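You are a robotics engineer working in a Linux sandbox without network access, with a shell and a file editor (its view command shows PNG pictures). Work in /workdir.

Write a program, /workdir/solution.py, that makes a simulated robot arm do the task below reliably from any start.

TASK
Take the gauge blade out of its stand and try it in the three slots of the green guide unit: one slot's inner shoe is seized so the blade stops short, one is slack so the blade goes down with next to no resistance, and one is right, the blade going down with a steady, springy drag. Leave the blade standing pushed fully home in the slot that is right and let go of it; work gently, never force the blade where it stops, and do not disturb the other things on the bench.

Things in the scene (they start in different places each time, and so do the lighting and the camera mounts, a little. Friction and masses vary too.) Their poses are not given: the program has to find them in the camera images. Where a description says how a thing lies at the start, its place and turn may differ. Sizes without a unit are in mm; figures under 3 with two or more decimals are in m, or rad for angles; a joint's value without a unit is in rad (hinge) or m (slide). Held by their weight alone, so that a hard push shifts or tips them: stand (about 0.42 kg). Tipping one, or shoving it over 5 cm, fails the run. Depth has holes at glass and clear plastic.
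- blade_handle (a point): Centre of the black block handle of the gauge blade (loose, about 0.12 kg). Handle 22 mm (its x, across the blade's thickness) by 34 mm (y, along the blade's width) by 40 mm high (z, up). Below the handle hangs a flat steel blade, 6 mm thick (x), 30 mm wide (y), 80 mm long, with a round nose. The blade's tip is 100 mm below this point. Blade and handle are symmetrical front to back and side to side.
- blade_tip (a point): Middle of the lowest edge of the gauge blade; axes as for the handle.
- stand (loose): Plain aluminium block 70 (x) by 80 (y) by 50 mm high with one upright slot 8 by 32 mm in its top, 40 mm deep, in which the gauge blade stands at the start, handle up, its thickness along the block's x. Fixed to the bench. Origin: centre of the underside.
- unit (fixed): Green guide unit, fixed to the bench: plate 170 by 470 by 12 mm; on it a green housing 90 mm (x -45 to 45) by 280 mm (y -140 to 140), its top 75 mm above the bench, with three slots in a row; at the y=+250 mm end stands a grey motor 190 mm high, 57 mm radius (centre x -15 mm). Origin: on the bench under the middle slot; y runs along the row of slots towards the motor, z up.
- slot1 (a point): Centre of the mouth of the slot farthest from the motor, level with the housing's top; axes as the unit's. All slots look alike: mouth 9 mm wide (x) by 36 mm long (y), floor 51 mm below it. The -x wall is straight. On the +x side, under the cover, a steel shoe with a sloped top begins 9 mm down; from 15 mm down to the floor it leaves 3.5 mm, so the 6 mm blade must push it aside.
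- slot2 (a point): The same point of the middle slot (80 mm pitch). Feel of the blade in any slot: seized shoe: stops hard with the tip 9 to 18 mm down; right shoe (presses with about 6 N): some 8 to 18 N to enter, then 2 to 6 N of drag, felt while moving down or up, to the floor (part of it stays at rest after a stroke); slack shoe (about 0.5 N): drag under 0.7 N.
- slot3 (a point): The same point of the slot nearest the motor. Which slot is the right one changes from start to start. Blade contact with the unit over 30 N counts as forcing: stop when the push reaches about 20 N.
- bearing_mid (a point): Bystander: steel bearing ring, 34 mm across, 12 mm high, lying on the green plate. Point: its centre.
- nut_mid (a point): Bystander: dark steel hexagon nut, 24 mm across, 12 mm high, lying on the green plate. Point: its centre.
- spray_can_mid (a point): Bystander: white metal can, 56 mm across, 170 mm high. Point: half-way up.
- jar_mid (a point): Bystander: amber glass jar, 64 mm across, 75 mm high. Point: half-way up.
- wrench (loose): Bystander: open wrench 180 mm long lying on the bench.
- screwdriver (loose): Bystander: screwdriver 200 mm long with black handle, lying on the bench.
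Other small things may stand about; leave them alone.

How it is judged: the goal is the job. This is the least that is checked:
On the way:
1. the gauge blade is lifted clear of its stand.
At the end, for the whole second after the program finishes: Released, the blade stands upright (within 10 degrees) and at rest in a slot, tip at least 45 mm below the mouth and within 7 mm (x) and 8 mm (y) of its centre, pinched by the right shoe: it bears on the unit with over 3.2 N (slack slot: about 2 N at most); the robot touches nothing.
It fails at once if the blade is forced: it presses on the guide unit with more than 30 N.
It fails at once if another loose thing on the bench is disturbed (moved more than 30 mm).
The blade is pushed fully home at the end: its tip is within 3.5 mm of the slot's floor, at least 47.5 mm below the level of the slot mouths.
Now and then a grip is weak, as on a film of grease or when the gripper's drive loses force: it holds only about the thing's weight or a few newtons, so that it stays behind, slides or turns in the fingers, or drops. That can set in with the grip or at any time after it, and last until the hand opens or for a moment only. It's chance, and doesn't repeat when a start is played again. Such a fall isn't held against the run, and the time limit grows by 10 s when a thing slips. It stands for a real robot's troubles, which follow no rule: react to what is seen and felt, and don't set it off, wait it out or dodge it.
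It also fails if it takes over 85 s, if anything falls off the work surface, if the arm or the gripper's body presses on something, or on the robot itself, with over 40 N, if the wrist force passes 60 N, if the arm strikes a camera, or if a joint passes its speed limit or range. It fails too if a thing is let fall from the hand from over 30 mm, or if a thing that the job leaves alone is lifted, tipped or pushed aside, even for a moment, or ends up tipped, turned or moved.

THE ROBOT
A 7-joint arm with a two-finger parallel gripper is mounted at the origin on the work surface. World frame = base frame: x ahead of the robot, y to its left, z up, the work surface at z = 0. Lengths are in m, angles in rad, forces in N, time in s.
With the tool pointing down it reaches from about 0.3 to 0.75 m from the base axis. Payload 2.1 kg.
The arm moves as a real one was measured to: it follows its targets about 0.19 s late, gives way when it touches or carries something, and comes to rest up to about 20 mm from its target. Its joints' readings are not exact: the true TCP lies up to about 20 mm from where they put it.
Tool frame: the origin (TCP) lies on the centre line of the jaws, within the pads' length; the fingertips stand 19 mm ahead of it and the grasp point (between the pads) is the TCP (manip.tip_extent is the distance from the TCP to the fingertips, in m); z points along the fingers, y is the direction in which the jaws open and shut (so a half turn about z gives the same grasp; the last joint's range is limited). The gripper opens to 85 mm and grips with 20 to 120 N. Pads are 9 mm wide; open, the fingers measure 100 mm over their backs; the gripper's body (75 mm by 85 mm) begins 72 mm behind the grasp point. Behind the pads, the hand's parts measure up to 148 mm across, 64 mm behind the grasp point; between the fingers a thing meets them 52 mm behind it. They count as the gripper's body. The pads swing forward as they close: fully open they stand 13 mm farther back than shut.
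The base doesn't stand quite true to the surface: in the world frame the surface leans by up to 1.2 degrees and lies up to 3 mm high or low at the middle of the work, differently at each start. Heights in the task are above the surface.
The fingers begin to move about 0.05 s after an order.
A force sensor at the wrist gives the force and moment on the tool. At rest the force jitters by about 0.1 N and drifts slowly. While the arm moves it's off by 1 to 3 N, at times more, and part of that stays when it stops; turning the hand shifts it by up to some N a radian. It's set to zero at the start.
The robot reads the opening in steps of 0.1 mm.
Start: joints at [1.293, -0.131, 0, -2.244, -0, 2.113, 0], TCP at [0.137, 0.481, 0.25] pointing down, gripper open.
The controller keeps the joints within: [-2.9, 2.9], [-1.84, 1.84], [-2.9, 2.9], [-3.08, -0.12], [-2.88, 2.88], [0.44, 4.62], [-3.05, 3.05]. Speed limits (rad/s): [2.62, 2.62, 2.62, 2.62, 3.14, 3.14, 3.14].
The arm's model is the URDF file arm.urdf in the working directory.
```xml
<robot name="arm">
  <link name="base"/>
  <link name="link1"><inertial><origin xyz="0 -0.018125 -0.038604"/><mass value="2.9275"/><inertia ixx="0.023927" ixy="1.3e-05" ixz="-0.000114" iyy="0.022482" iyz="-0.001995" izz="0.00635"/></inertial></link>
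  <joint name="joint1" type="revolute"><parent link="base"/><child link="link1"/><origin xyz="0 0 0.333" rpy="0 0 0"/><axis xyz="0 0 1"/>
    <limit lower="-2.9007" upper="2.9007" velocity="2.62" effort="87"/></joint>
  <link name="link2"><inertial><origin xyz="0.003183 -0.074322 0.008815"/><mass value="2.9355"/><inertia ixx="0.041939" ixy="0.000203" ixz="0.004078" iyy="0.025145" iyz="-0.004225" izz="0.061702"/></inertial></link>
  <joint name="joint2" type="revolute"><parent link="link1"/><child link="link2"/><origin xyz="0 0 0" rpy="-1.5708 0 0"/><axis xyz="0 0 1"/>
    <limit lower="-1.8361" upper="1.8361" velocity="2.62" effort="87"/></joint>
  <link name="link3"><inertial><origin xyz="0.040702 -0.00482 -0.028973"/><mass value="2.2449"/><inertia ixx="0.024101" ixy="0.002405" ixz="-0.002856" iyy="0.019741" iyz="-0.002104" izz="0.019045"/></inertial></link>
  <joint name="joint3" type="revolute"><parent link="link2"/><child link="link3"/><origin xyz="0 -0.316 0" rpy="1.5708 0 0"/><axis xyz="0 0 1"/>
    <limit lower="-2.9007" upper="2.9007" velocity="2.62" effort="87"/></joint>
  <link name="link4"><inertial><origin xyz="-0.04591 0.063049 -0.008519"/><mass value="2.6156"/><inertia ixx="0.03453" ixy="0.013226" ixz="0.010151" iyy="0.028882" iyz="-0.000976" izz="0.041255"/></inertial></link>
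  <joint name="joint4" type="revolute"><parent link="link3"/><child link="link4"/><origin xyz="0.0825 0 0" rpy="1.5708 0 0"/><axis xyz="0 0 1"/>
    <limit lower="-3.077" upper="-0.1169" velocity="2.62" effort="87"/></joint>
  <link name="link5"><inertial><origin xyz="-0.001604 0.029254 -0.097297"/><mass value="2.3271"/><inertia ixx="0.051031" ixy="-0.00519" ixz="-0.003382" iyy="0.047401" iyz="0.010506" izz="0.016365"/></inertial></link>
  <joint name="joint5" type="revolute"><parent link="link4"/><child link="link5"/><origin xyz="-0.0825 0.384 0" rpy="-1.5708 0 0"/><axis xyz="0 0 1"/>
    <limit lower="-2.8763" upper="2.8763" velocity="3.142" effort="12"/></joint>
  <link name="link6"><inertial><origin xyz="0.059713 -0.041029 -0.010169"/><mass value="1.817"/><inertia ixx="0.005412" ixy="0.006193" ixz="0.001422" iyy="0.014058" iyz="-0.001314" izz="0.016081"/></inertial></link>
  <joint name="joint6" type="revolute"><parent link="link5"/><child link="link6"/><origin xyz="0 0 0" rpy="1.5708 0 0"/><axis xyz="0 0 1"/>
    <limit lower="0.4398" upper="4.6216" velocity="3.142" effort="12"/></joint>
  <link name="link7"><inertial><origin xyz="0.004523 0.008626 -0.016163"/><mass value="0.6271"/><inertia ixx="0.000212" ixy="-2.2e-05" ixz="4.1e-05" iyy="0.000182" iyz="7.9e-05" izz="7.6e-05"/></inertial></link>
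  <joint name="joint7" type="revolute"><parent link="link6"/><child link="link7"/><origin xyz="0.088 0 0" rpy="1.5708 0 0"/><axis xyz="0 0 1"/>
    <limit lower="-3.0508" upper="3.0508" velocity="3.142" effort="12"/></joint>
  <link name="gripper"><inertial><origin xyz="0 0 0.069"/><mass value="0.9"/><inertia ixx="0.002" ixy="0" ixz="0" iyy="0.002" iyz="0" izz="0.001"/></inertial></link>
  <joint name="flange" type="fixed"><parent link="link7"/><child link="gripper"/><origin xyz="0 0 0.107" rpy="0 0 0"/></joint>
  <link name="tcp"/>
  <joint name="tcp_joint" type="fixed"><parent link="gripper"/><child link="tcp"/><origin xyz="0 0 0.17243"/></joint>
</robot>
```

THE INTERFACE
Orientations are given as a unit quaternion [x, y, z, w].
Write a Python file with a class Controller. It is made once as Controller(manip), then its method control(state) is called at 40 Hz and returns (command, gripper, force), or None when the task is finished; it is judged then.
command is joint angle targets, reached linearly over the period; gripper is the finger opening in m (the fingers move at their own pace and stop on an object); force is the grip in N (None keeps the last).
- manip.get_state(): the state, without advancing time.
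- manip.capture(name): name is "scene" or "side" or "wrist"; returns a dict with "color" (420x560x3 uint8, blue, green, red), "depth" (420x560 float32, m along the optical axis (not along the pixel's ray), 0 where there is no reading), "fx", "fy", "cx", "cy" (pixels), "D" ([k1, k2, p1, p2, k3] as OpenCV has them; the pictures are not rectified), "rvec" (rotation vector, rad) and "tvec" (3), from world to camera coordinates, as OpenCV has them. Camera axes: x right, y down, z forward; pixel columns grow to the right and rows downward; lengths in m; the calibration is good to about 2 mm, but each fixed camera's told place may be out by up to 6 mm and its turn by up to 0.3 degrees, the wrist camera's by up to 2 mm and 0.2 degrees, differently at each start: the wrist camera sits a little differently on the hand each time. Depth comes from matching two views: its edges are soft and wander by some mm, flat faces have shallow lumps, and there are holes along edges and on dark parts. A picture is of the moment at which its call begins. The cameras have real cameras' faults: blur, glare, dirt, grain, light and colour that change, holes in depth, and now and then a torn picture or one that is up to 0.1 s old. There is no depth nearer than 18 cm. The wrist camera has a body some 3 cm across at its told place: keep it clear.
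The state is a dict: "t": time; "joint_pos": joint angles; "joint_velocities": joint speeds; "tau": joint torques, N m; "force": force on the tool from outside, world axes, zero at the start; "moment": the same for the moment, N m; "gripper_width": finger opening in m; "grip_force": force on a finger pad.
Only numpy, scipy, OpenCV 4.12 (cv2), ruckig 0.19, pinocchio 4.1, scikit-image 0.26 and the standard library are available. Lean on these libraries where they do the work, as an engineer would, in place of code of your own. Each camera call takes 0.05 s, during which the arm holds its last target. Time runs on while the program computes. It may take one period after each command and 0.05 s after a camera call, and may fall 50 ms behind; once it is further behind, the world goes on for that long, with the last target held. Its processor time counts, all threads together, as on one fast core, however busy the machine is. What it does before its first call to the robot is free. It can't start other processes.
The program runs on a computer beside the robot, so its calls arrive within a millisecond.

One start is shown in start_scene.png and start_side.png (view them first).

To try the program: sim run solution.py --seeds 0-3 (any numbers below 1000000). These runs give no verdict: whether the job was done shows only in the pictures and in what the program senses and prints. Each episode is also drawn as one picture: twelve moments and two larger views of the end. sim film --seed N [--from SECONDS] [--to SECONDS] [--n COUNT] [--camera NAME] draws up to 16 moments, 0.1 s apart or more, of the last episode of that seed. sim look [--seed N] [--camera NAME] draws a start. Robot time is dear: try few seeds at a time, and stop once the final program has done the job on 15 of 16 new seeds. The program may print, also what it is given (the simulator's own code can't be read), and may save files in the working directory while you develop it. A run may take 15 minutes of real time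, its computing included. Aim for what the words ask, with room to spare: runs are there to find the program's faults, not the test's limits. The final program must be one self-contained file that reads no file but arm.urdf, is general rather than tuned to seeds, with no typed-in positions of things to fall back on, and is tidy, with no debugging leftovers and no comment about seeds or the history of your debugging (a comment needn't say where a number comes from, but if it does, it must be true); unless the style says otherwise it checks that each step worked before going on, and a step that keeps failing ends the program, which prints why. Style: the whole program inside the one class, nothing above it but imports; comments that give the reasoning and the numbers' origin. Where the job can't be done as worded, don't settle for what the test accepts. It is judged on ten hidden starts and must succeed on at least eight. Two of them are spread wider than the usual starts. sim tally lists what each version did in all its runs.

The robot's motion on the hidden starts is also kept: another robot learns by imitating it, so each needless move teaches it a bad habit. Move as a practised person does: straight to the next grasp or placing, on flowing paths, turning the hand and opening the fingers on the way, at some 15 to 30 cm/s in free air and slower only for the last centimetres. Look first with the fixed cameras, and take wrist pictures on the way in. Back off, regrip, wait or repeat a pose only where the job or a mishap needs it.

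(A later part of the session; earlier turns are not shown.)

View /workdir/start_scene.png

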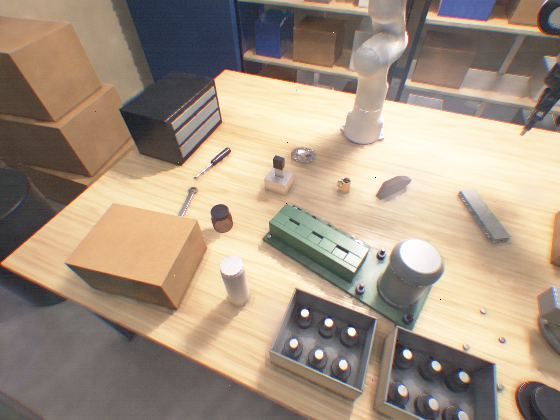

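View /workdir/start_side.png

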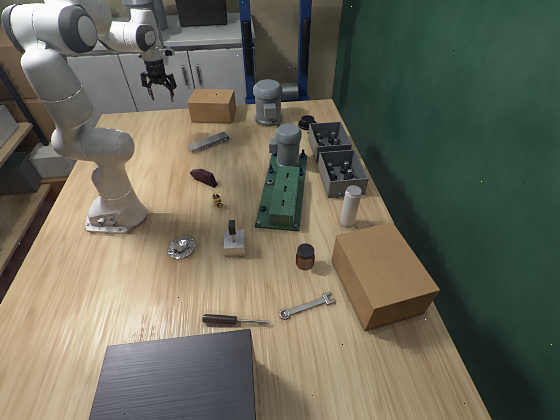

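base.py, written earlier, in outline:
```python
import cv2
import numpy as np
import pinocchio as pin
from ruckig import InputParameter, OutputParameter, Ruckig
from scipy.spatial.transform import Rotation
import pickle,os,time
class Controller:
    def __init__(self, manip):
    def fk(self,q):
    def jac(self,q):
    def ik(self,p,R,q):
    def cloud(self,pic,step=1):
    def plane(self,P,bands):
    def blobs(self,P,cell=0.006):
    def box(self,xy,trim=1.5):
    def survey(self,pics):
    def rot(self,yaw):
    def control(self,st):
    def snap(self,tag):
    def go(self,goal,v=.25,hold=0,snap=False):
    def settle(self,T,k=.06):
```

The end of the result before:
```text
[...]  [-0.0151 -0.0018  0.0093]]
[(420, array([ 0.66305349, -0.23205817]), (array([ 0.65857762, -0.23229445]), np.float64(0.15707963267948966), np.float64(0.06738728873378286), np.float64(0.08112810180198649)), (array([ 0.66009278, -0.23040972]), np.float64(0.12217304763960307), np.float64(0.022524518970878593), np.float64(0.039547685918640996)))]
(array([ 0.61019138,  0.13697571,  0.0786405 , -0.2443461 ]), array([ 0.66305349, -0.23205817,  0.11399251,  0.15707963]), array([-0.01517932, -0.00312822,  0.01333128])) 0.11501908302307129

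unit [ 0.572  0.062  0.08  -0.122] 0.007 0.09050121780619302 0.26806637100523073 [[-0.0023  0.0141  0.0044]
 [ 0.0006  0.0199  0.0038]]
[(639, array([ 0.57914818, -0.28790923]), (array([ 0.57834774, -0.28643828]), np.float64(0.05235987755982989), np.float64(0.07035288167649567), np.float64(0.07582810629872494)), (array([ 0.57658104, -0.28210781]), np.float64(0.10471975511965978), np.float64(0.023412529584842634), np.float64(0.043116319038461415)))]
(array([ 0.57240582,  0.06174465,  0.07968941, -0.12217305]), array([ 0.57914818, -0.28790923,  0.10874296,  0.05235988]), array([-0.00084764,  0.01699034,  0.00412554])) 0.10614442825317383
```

```bash
cd /workdir; sim run base.py --seeds 3 | cut -c1-200; ls data pics
cat > a.py <<'E'
import base,pickle,cv2,numpy as np,sys,pinocchio as pin
np.set_printoptions(precision=4,suppress=True,linewidth=200)
c=base.Controller(None)
log,pics=pickle.load(open(sys.argv[1],'rb'))
for p in pics:
    R=cv2.Rodrigues(p['rvec'])[0]; T=np.eye(4);T[:3,:3]=R.T;T[:3,3]=-R.T@p['tvec']
    F=c.fk(p['st']['joint_pos']); M=np.linalg.inv(F)@T
    P,_=c.cloud(p,4); pl=c.plane(P[P[:,2]<.03],(.02,.006,.003))
    print(p['tag'],round(p['st']['t'],2),F[:3,3],M[:3,3],pin.log3(M[:3,:3]),pl, pl@[*F[:2,3],1])
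ims=[p['color'] for p in pics[1:]]
cv2.imwrite('pics/v.png',np.vstack([np.hstack(ims[i:i+3]) for i in range(0,12,3)]))
E
python a.py data/e6.pkl; python -c "import matplotlib; print(matplotlib.__version__)"
```

View /workdir/pics/v.png

```text
seed 3: ran (25.37 s)
  peaks (forces smoothed over 0.04 s; joint_speed as a share of its limit): {'wrist_N': 1.74, 'joint_speed': 0.3}
  printed:
    unit [0.468 0.117 0.067 0.052] 0.004 0.08810354027492207 0.27328234708599763 [[ 0.0213  0.0041 -0.0177]
     [ 0.02    0.0007 -0.0186]]
    [(542, array([ 0.42640011, -0.196552  ]), (array([ 0.4247278 , -0.19517249]), np.float64(2.775073510670984), np.float64(0.06578968876856245), np.float64(0.07758718608605232)), (array([ 0.42326078,
seed 3 drawn, picture: /workdir/pics/film_7_3.png
1 run
data:
e6.pkl
s0.pkl
s1.pkl
s2.pkl
s3.pkl
s4.pkl
s5.pkl

pics:
film_7_3.png
look_1.png
look_2.png
v.png
start 0.1 [0.1371 0.4806 0.2482] [-0.0765 -0.0083 -0.1521] [-0.2122  0.2108 -1.5606] [ 0.0428  0.0346 -0.0229] -0.0004095400360046367
h120 5.08 [ 0.4195 -0.1957  0.2152] [-0.0765 -0.0083 -0.1521] [-0.2121  0.2108 -1.5606] [ 0.0416 -0.0184 -0.02  ] 0.0009982843493756208
h120 6.62 [ 0.4267 -0.1965  0.2202] [-0.0765 -0.0083 -0.1521] [-0.2121  0.2108 -1.5606] [ 0.0416 -0.0183 -0.02  ] 0.0013416825955521357
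h70 8.38 [ 0.4302 -0.1982  0.17  ] [-0.0765 -0.0083 -0.1521] [-0.2121  0.2108 -1.5606] [ 0.0418 -0.0177 -0.0203] 0.0011935757895368097
h70 9.43 [ 0.4277 -0.197   0.1696] [-0.0765 -0.0083 -0.1521] [-0.2122  0.2108 -1.5606] [ 0.042  -0.0175 -0.0203] 0.0011316116407440804
u 12.32 [0.4631 0.0365 0.188 ] [-0.0765 -0.0083 -0.1521] [-0.2121  0.2108 -1.5606] [ 0.0504 -0.0035 -0.02  ] 0.0031520841941800395
u 13.38 [0.475  0.037  0.1851] [-0.0765 -0.0083 -0.1521] [-0.2121  0.2108 -1.5606] [ 0.0504 -0.0035 -0.0204] 0.0034066829509630005
u 14.85 [0.4711 0.1173 0.1853] [-0.0765 -0.0083 -0.1521] [-0.2121  0.2108 -1.5606] [ 0.0514  0.0022 -0.0207] 0.0038166267137603044
u 15.9 [0.4687 0.1167 0.1857] [-0.0765 -0.0083 -0.1521] [-0.2121  0.2108 -1.5606] [ 0.0514  0.0021 -0.0207] 0.003677689317205239
u 17.38 [0.4619 0.1975 0.1882] [-0.0765 -0.0083 -0.1521] [-0.2121  0.2108 -1.5606] [ 0.0516  0.0074 -0.0212] 0.004125572802709317
u 18.43 [0.4638 0.1959 0.1867] [-0.0765 -0.0083 -0.1521] [-0.2121  0.2108 -1.5606] [ 0.0515  0.0072 -0.0212] 0.004138603505777105
u 21.23 [0.4642 0.1961 0.15  ] [-0.0765 -0.0083 -0.1521] [-0.2121  0.2108 -1.5606] [ 0.0515  0.0076 -0.0217] 0.0037183649644638925
u 24.02 [0.4683 0.1978 0.1818] [-0.0765 -0.0083 -0.1521] [-0.2121  0.2108 -1.5606] [ 0.0516  0.0071 -0.0214] 0.0041935031231209105
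Traceback (most recent call last):
  File "<string>", line 1, in <module>
    import matplotlib; print(matplotlib.__version__)
    ^^^^^^^^^^^^^^^^^
ModuleNotFoundError: No module named 'matplotlib'
```

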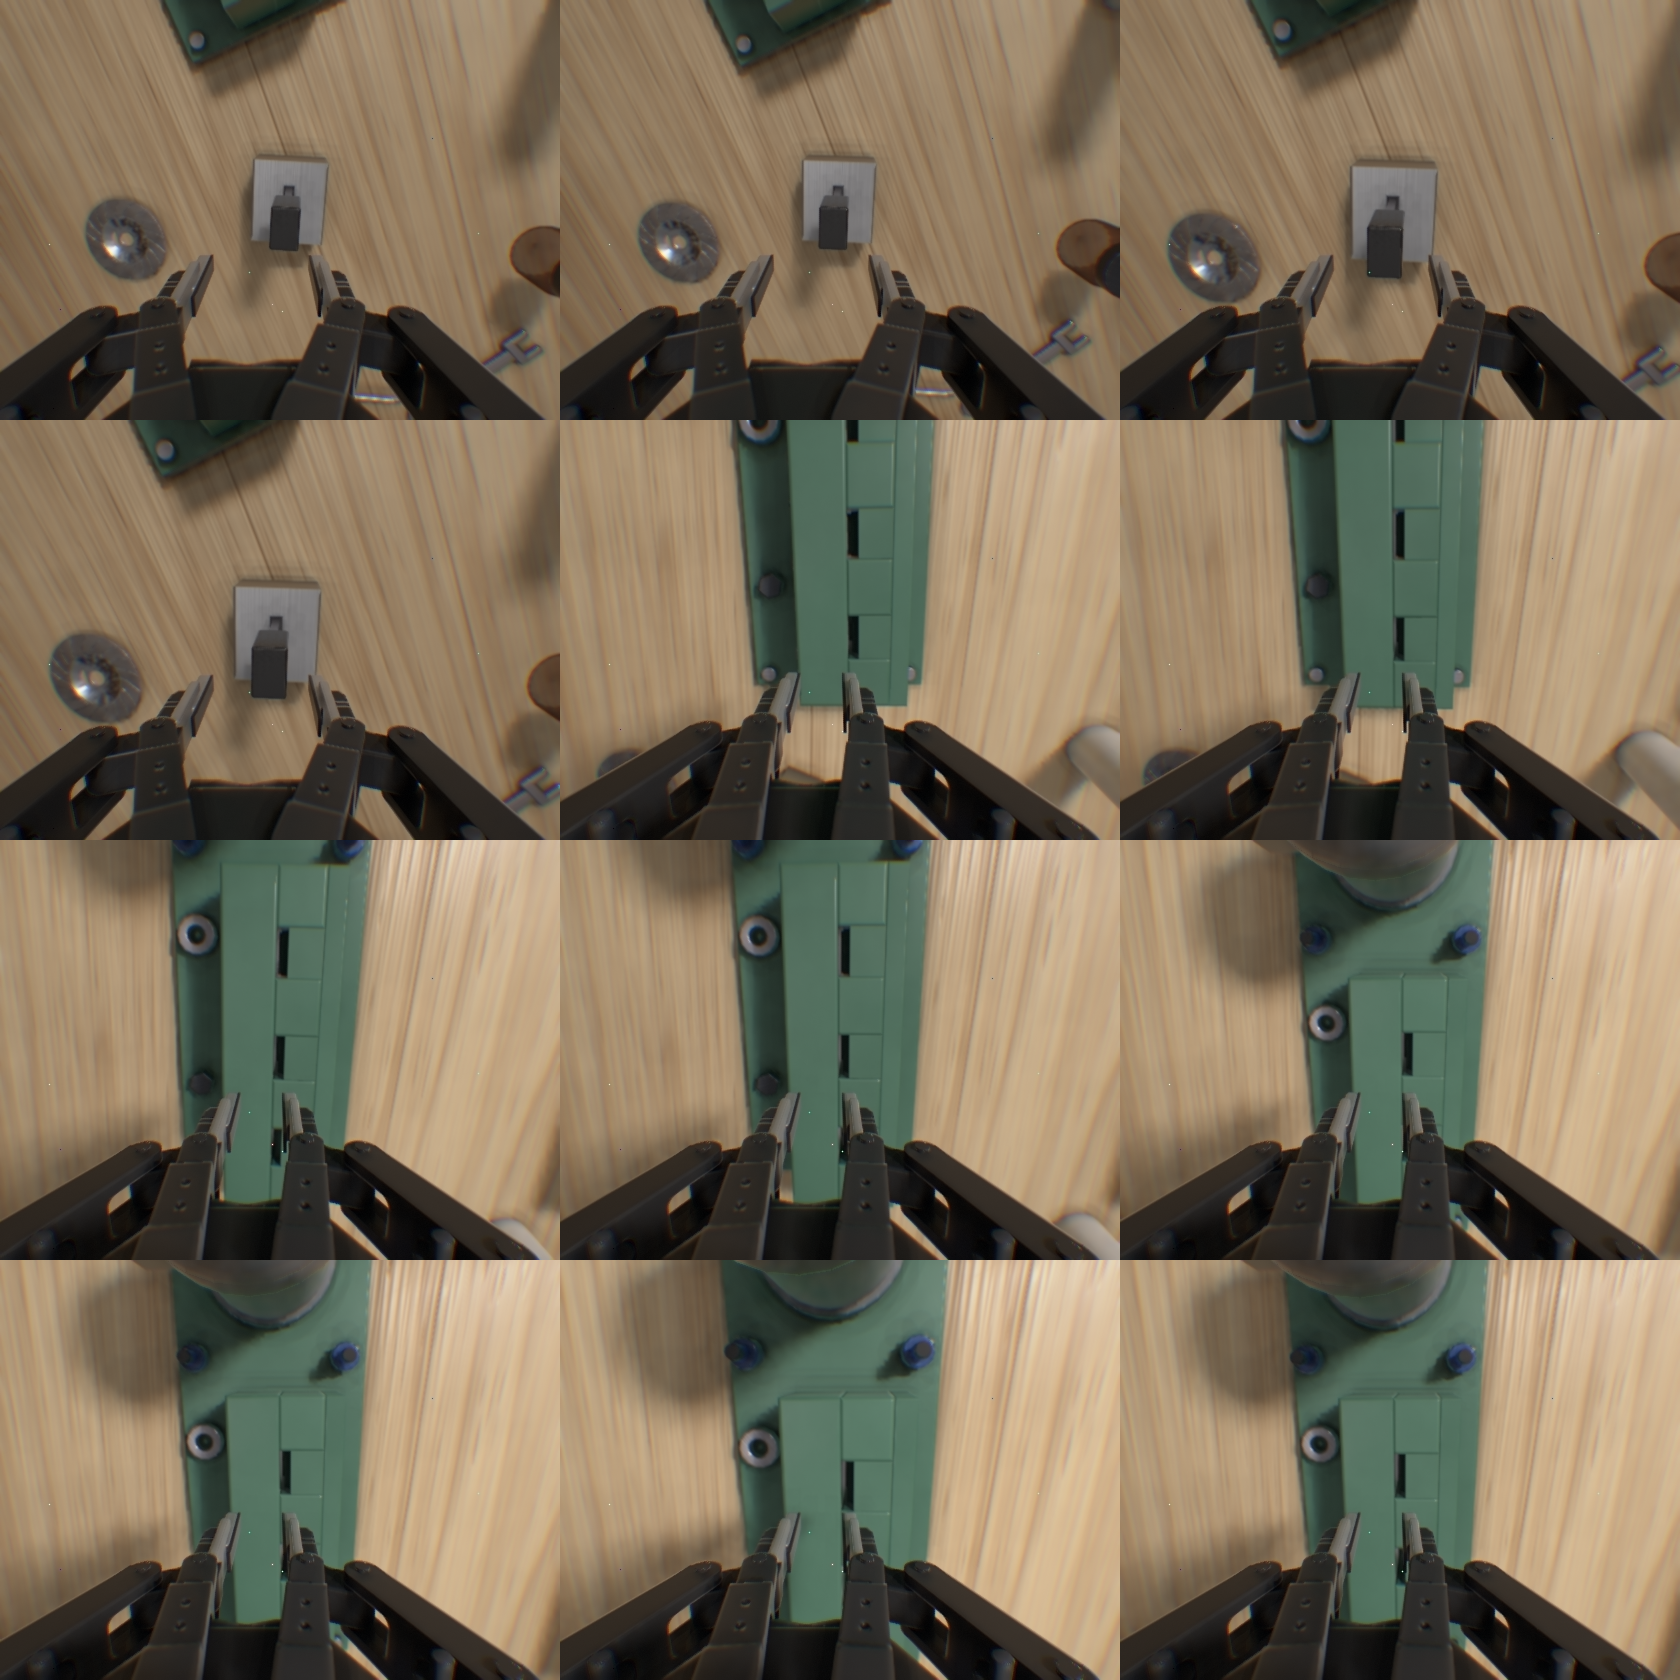

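```bash
cd /workdir; cat > plot.py <<'E'
import cv2,numpy as np
COL=[(0,0,220),(0,150,0),(220,0,0),(0,0,0),(0,160,220),(200,0,200),(160,160,0)]
def plot(t,panels,fn='pics/p.png',W=1700,H=190):
    out=[]
    for name,Y in panels:
        Y=np.asarray(Y,float).reshape(len(t),-1); im=np.full((H,W,3),255,'uint8'); lo,hi=np.nanmin(Y),np.nanmax(Y); hi+=1e-9
        fx=lambda a:60+(a-t[0])/(t[-1]-t[0])*(W-70); fy=lambda a:H-15-(a-lo)/(hi-lo)*(H-25)
        s=10**np.floor(np.log10((hi-lo)/2)); s*=(1 if (hi-lo)/s<8 else 2 if (hi-lo)/s<15 else 5)
        for v in np.arange(np.ceil(lo/s)*s,hi,s):
            cv2.line(im,(60,int(fy(v))),(W,int(fy(v))),(215,)*3); cv2.putText(im,'%.4g'%round(v,8),(2,int(fy(v))+4),0,.4,(0,0,0))
        for v in np.arange(np.ceil(t[0]),t[-1]):
            cv2.line(im,(int(fx(v)),0),(int(fx(v)),H-15),(215,)*3); cv2.putText(im,'%d'%v,(int(fx(v))-5,H-3),0,.4,(0,0,0))
        for k in range(Y.shape[1]):
            m=np.isfinite(Y[:,k]); cv2.polylines(im,[np.c_[fx(t[m]),fy(Y[m,k])].astype(np.int32)],False,COL[k%7],1,cv2.LINE_AA)
        cv2.putText(im,name,(70,14),0,.5,(0,0,0)); out.append(im)
    cv2.imwrite(fn,np.vstack(out))
E
cat > b.py <<'E'
import base,pickle,numpy as np,sys
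from plot import plot
c=base.Controller(None)
log,pics=pickle.load(open(sys.argv[1],'rb'))
g=lambda k:np.array([l[k] for l in log]); t=g('t')
q,cmd=g('joint_pos'),g('cmd')
dl=np.stack([np.interp(t-.19,t,cmd[:,j]) for j in range(7)],1)
P=lambda Q:np.array([c.fk(x)[:3,3] for x in Q])
plot(t,[('q%d cmd delayed - q, vel*20'%(j+1),np.c_[(dl-q)[:,j]*1e3,np.clip(g('joint_velocities')[:,j]*100,-10,10)]) for j in range(7)]+[('err mm',(P(dl)-P(q))*1e3),('F',g('force'))])
print(np.diff(t).max())
E
python b.py data/e6.pkl
python - <<'E'
import pickle,cv2,numpy as np
log,pics=pickle.load(open('/workdir/data/e6.pkl','rb'))
o=[]
for i,(x,y) in ((4,(200,140)),(6,(200,70)),(11,(200,140))):
    p=pics[i]; im=cv2.resize(p['color'][y:y+180,x:x+150],None,fx=4,fy=4,interpolation=cv2.INTER_CUBIC)
    R=cv2.Rodrigues(p['rvec'])[0];u,v=np.meshgrid(np.arange(560.),np.arange(420.));z=p['depth']
    h=((np.stack([(u-p['cx'])/p['fx']*z,(v-p['cy'])/p['fy']*z,z],-1)-p['tvec'])@R)[...,2]
    lo,hi=((0,.15) if i==4 else (.06,.09))
    d=cv2.applyColorMap(np.clip((h-lo)/(hi-lo)*255,0,255).astype('uint8'),cv2.COLORMAP_TURBO);d[z==0]=0
    o.append(np.vstack([im,cv2.resize(d[y:y+180,x:x+150],None,fx=4,fy=4,interpolation=0)]))
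cv2.imwrite('/workdir/pics/v.png',np.hstack(o))
E
```

View /workdir/pics/p.png

View /workdir/pics/v.png

```text
0.175
```

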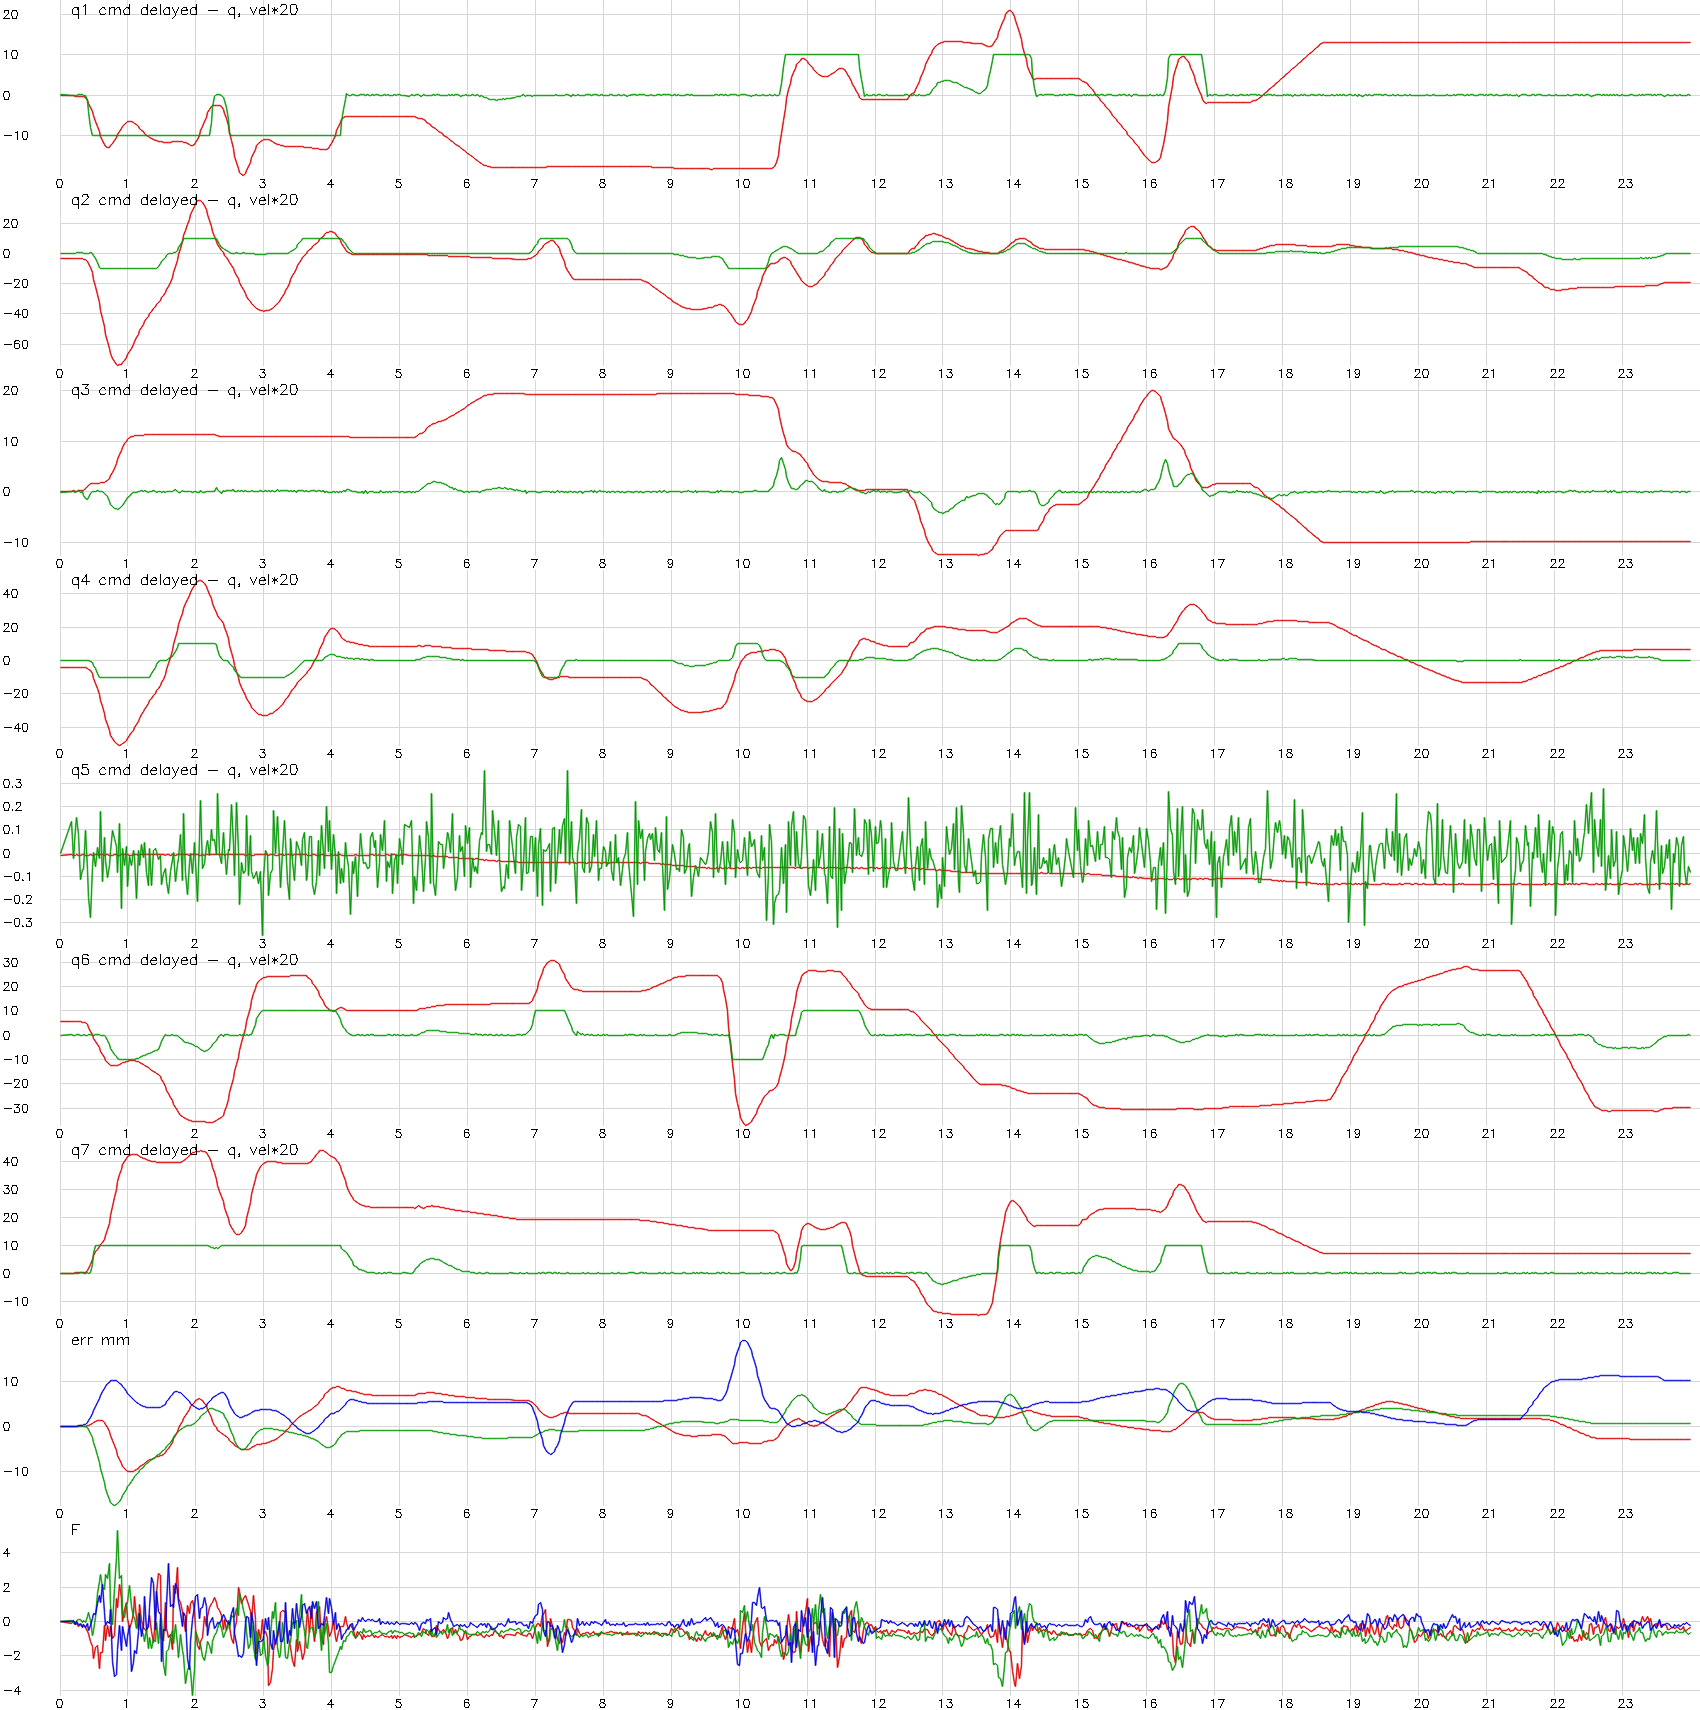

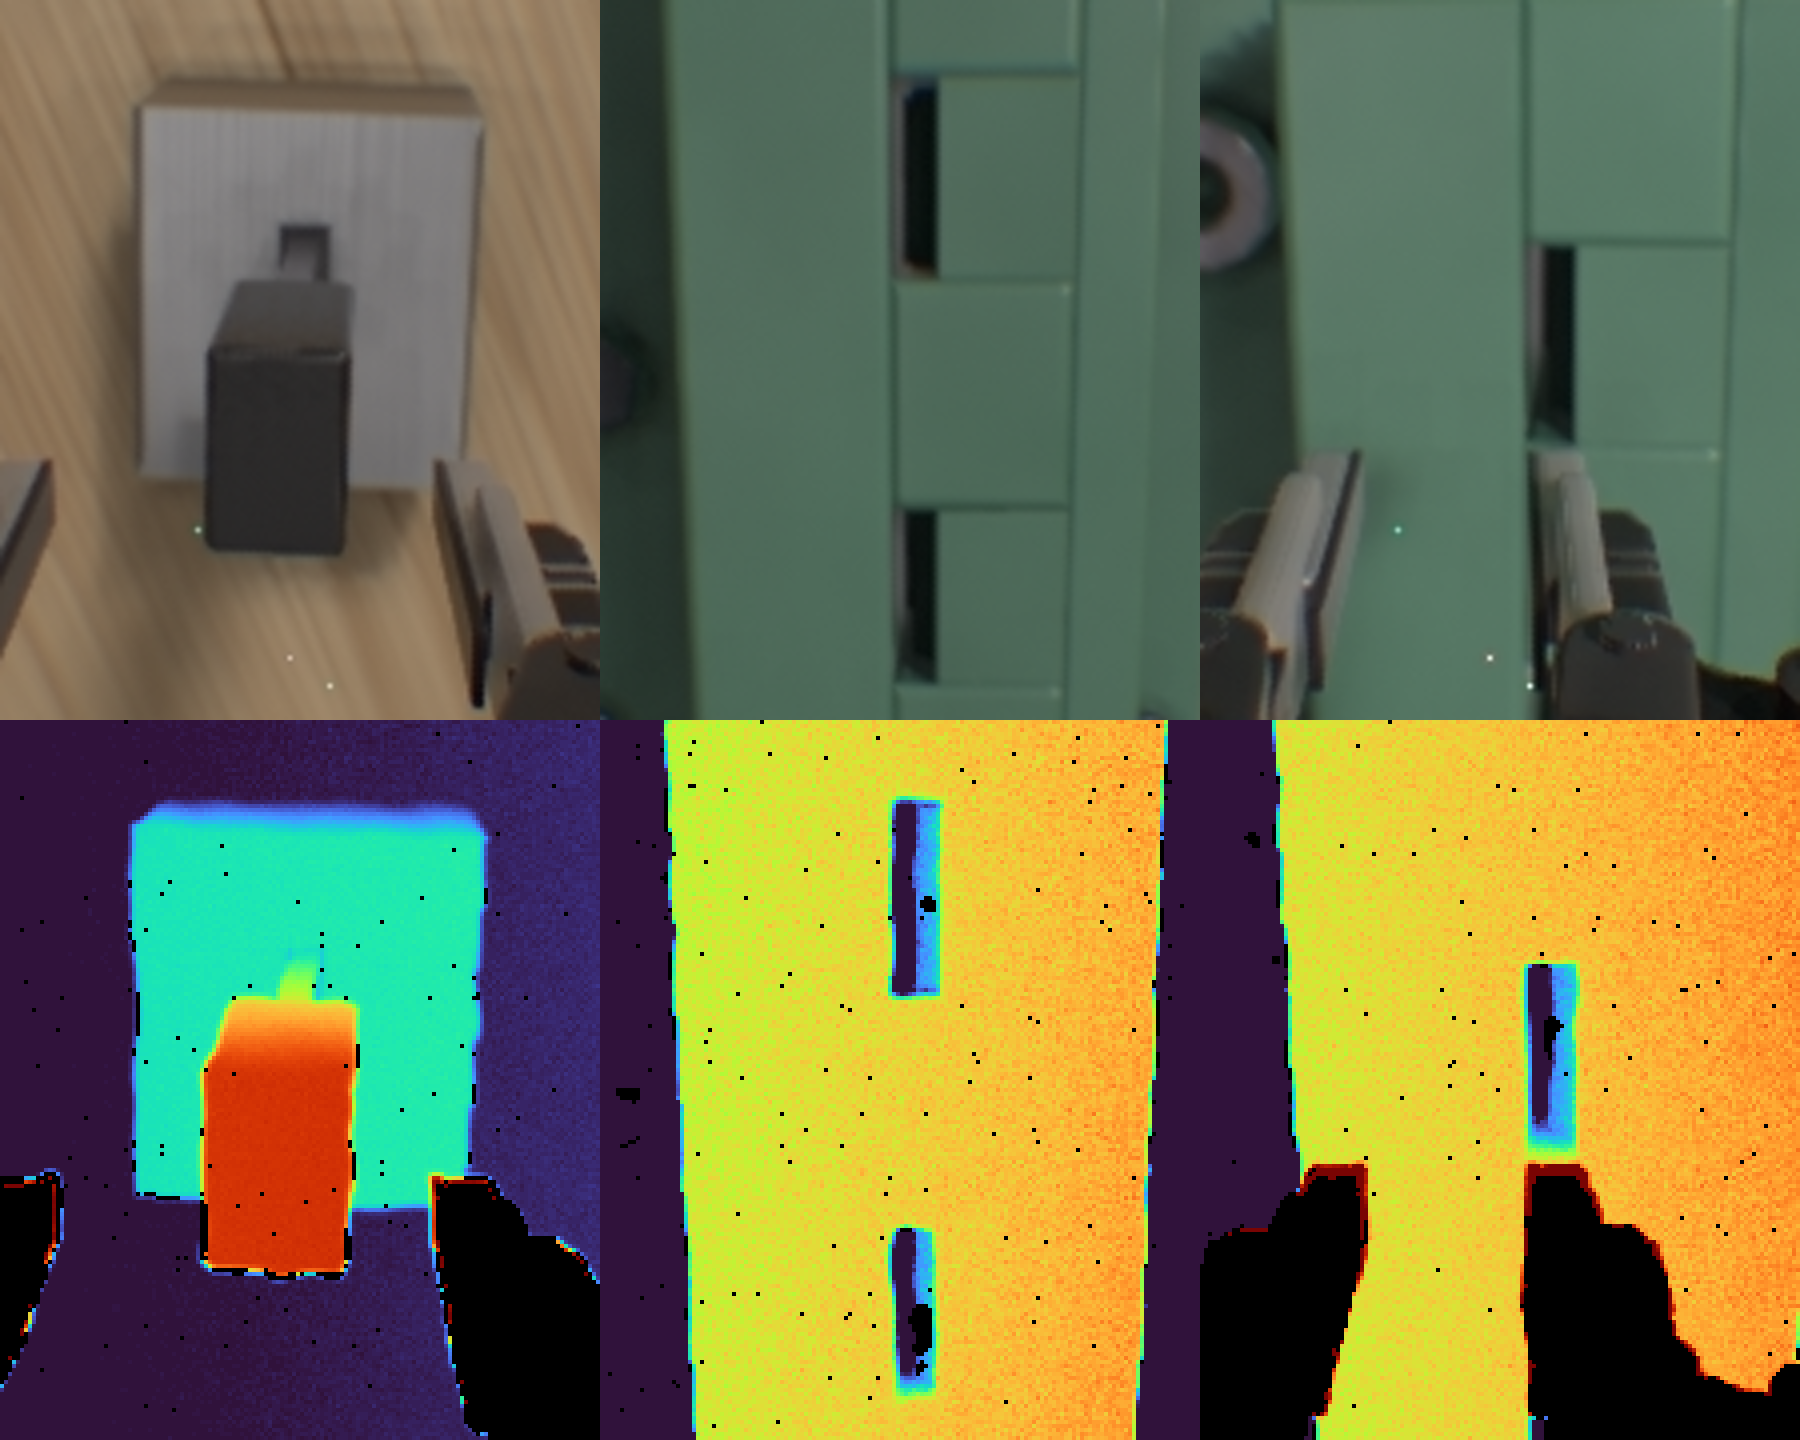

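```bash
cd /workdir; cat > idn.py <<'E'
import base,pickle,numpy as np,sys,pinocchio as pin
from plot import plot
from scipy.signal import savgol_filter
np.set_printoptions(precision=3,suppress=True,linewidth=200)
c=base.Controller(None)
log,pics=pickle.load(open(sys.argv[1],'rb'))
g=lambda k:np.array([l[k] for l in log]); t=g('t')
q,cmd,v,tau=g('joint_pos'),g('cmd'),g('joint_velocities'),g('tau')
G=np.array([pin.computeGeneralizedGravity(c.model,c.data,x).copy() for x in q])
a=np.gradient(v,t,axis=0)
I=np.array([pin.rnea(c.model,c.data,*x).copy() for x in zip(q,v,a)])-G
Js=[c.jac(x).copy() for x in q]
for J in Js: pass
def fit(d,off):
    dl=np.stack([np.interp(t-d,t+.025,cmd[:,j]) for j in range(7)],1); e=dl-q
    A=[]
    for J,ee,vv,qq in zip(Js,e,v,q):
        J=J.copy(); z=c.fk(qq)[:3,2]*-off; J[:3]+=np.cross(J[3:].T,z).T
        A.append(np.c_[np.diag(ee),-np.diag(vv),J[:3].T@J[:3]@ee,J[3:].T@J[3:]@ee,-J[:3].T@J[:3]@vv,-J[3:].T@J[3:]@vv,np.eye(7)])
    A=np.array(A); y=(tau-G).ravel(); x=np.linalg.lstsq(A.reshape(len(y),-1),y,rcond=None)[0]
    return x,(A@x),(tau-G-A@x).std(0)
for off in (0,.172):
  for d in (0,.025,.05,.1):
    x,p,r=fit(d,off); print(off,d,x[:18],r)
x,p,r=fit(.025,.172)
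plot(t,[('tau-g, fit, inertial, vel %d'%(j+1),np.c_[(tau-G)[:,j],p[:,j],I[:,j],np.clip(v[:,j]*20,-1,1)]) for j in range(7)])
E
python idn.py data/e6.pkl
```

View /workdir/pics/p.png

```text
0 0 [  45.373   37.242   29.103   24.475 1740.262   24.877   14.678    7.557    6.339   -0.931    4.695   -2.403    3.532    2.134  162.983    1.903   20.874    0.556] [0.357 0.277 0.255 0.359 0.161 0.179 0.115]
0 0.025 [  52.081   41.715   29.522   25.816 1576.295   26.137   17.301    7.53     7.118   -1.176    5.361   -3.055    3.528    2.33   209.546    1.623   24.315    0.431] [0.25  0.204 0.229 0.314 0.158 0.161 0.096]
0 0.05 [  57.867   47.009   29.898   26.266 1333.181   27.189   19.153    7.035    7.925   -1.609    5.819   -3.908    3.371    2.296  262.776    1.008   26.515    0.253] [0.149 0.13  0.214 0.285 0.15  0.177 0.089]
0 0.1 [ 63.333  59.056  30.285  24.058 789.204  29.017  20.495   4.636   8.958  -2.835   5.558  -5.214   2.583   1.683 341.376  -1.196  21.072  -0.114] [0.299 0.184 0.287 0.326 0.122 0.244 0.111]
0.172 0 [ 41.964  28.544  29.515  24.334 814.521  26.067  13.663   6.899   5.344   1.735   4.206  -1.569   3.27    1.706 185.826   4.82   23.739   1.253] [0.395 0.283 0.241 0.282 0.065 0.189 0.111]
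0.172 0.025 [ 47.067  29.305  30.718  24.977 610.071  26.923  14.627   6.717   5.735   1.793   4.545  -1.731   3.072   1.692 247.541   6.977  28.934   1.427] [0.3   0.203 0.205 0.203 0.052 0.13  0.077]
0.172 0.05 [ 50.973  29.434  32.315  24.398 300.939  27.119  13.744   6.105   6.115   1.567   4.653  -2.045   2.636   1.393 327.688   9.817  33.744   1.553] [0.193 0.114 0.165 0.115 0.037 0.069 0.044]
0.172 0.1 [  53.741   31.235   35.701   19.317 -470.929   26.532    7.809    3.807    7.18    -0.076    4.043   -2.965    1.333    0.531  491.18    14.932   32.494    1.266] [0.219 0.167 0.177 0.186 0.051 0.062 0.068]
```

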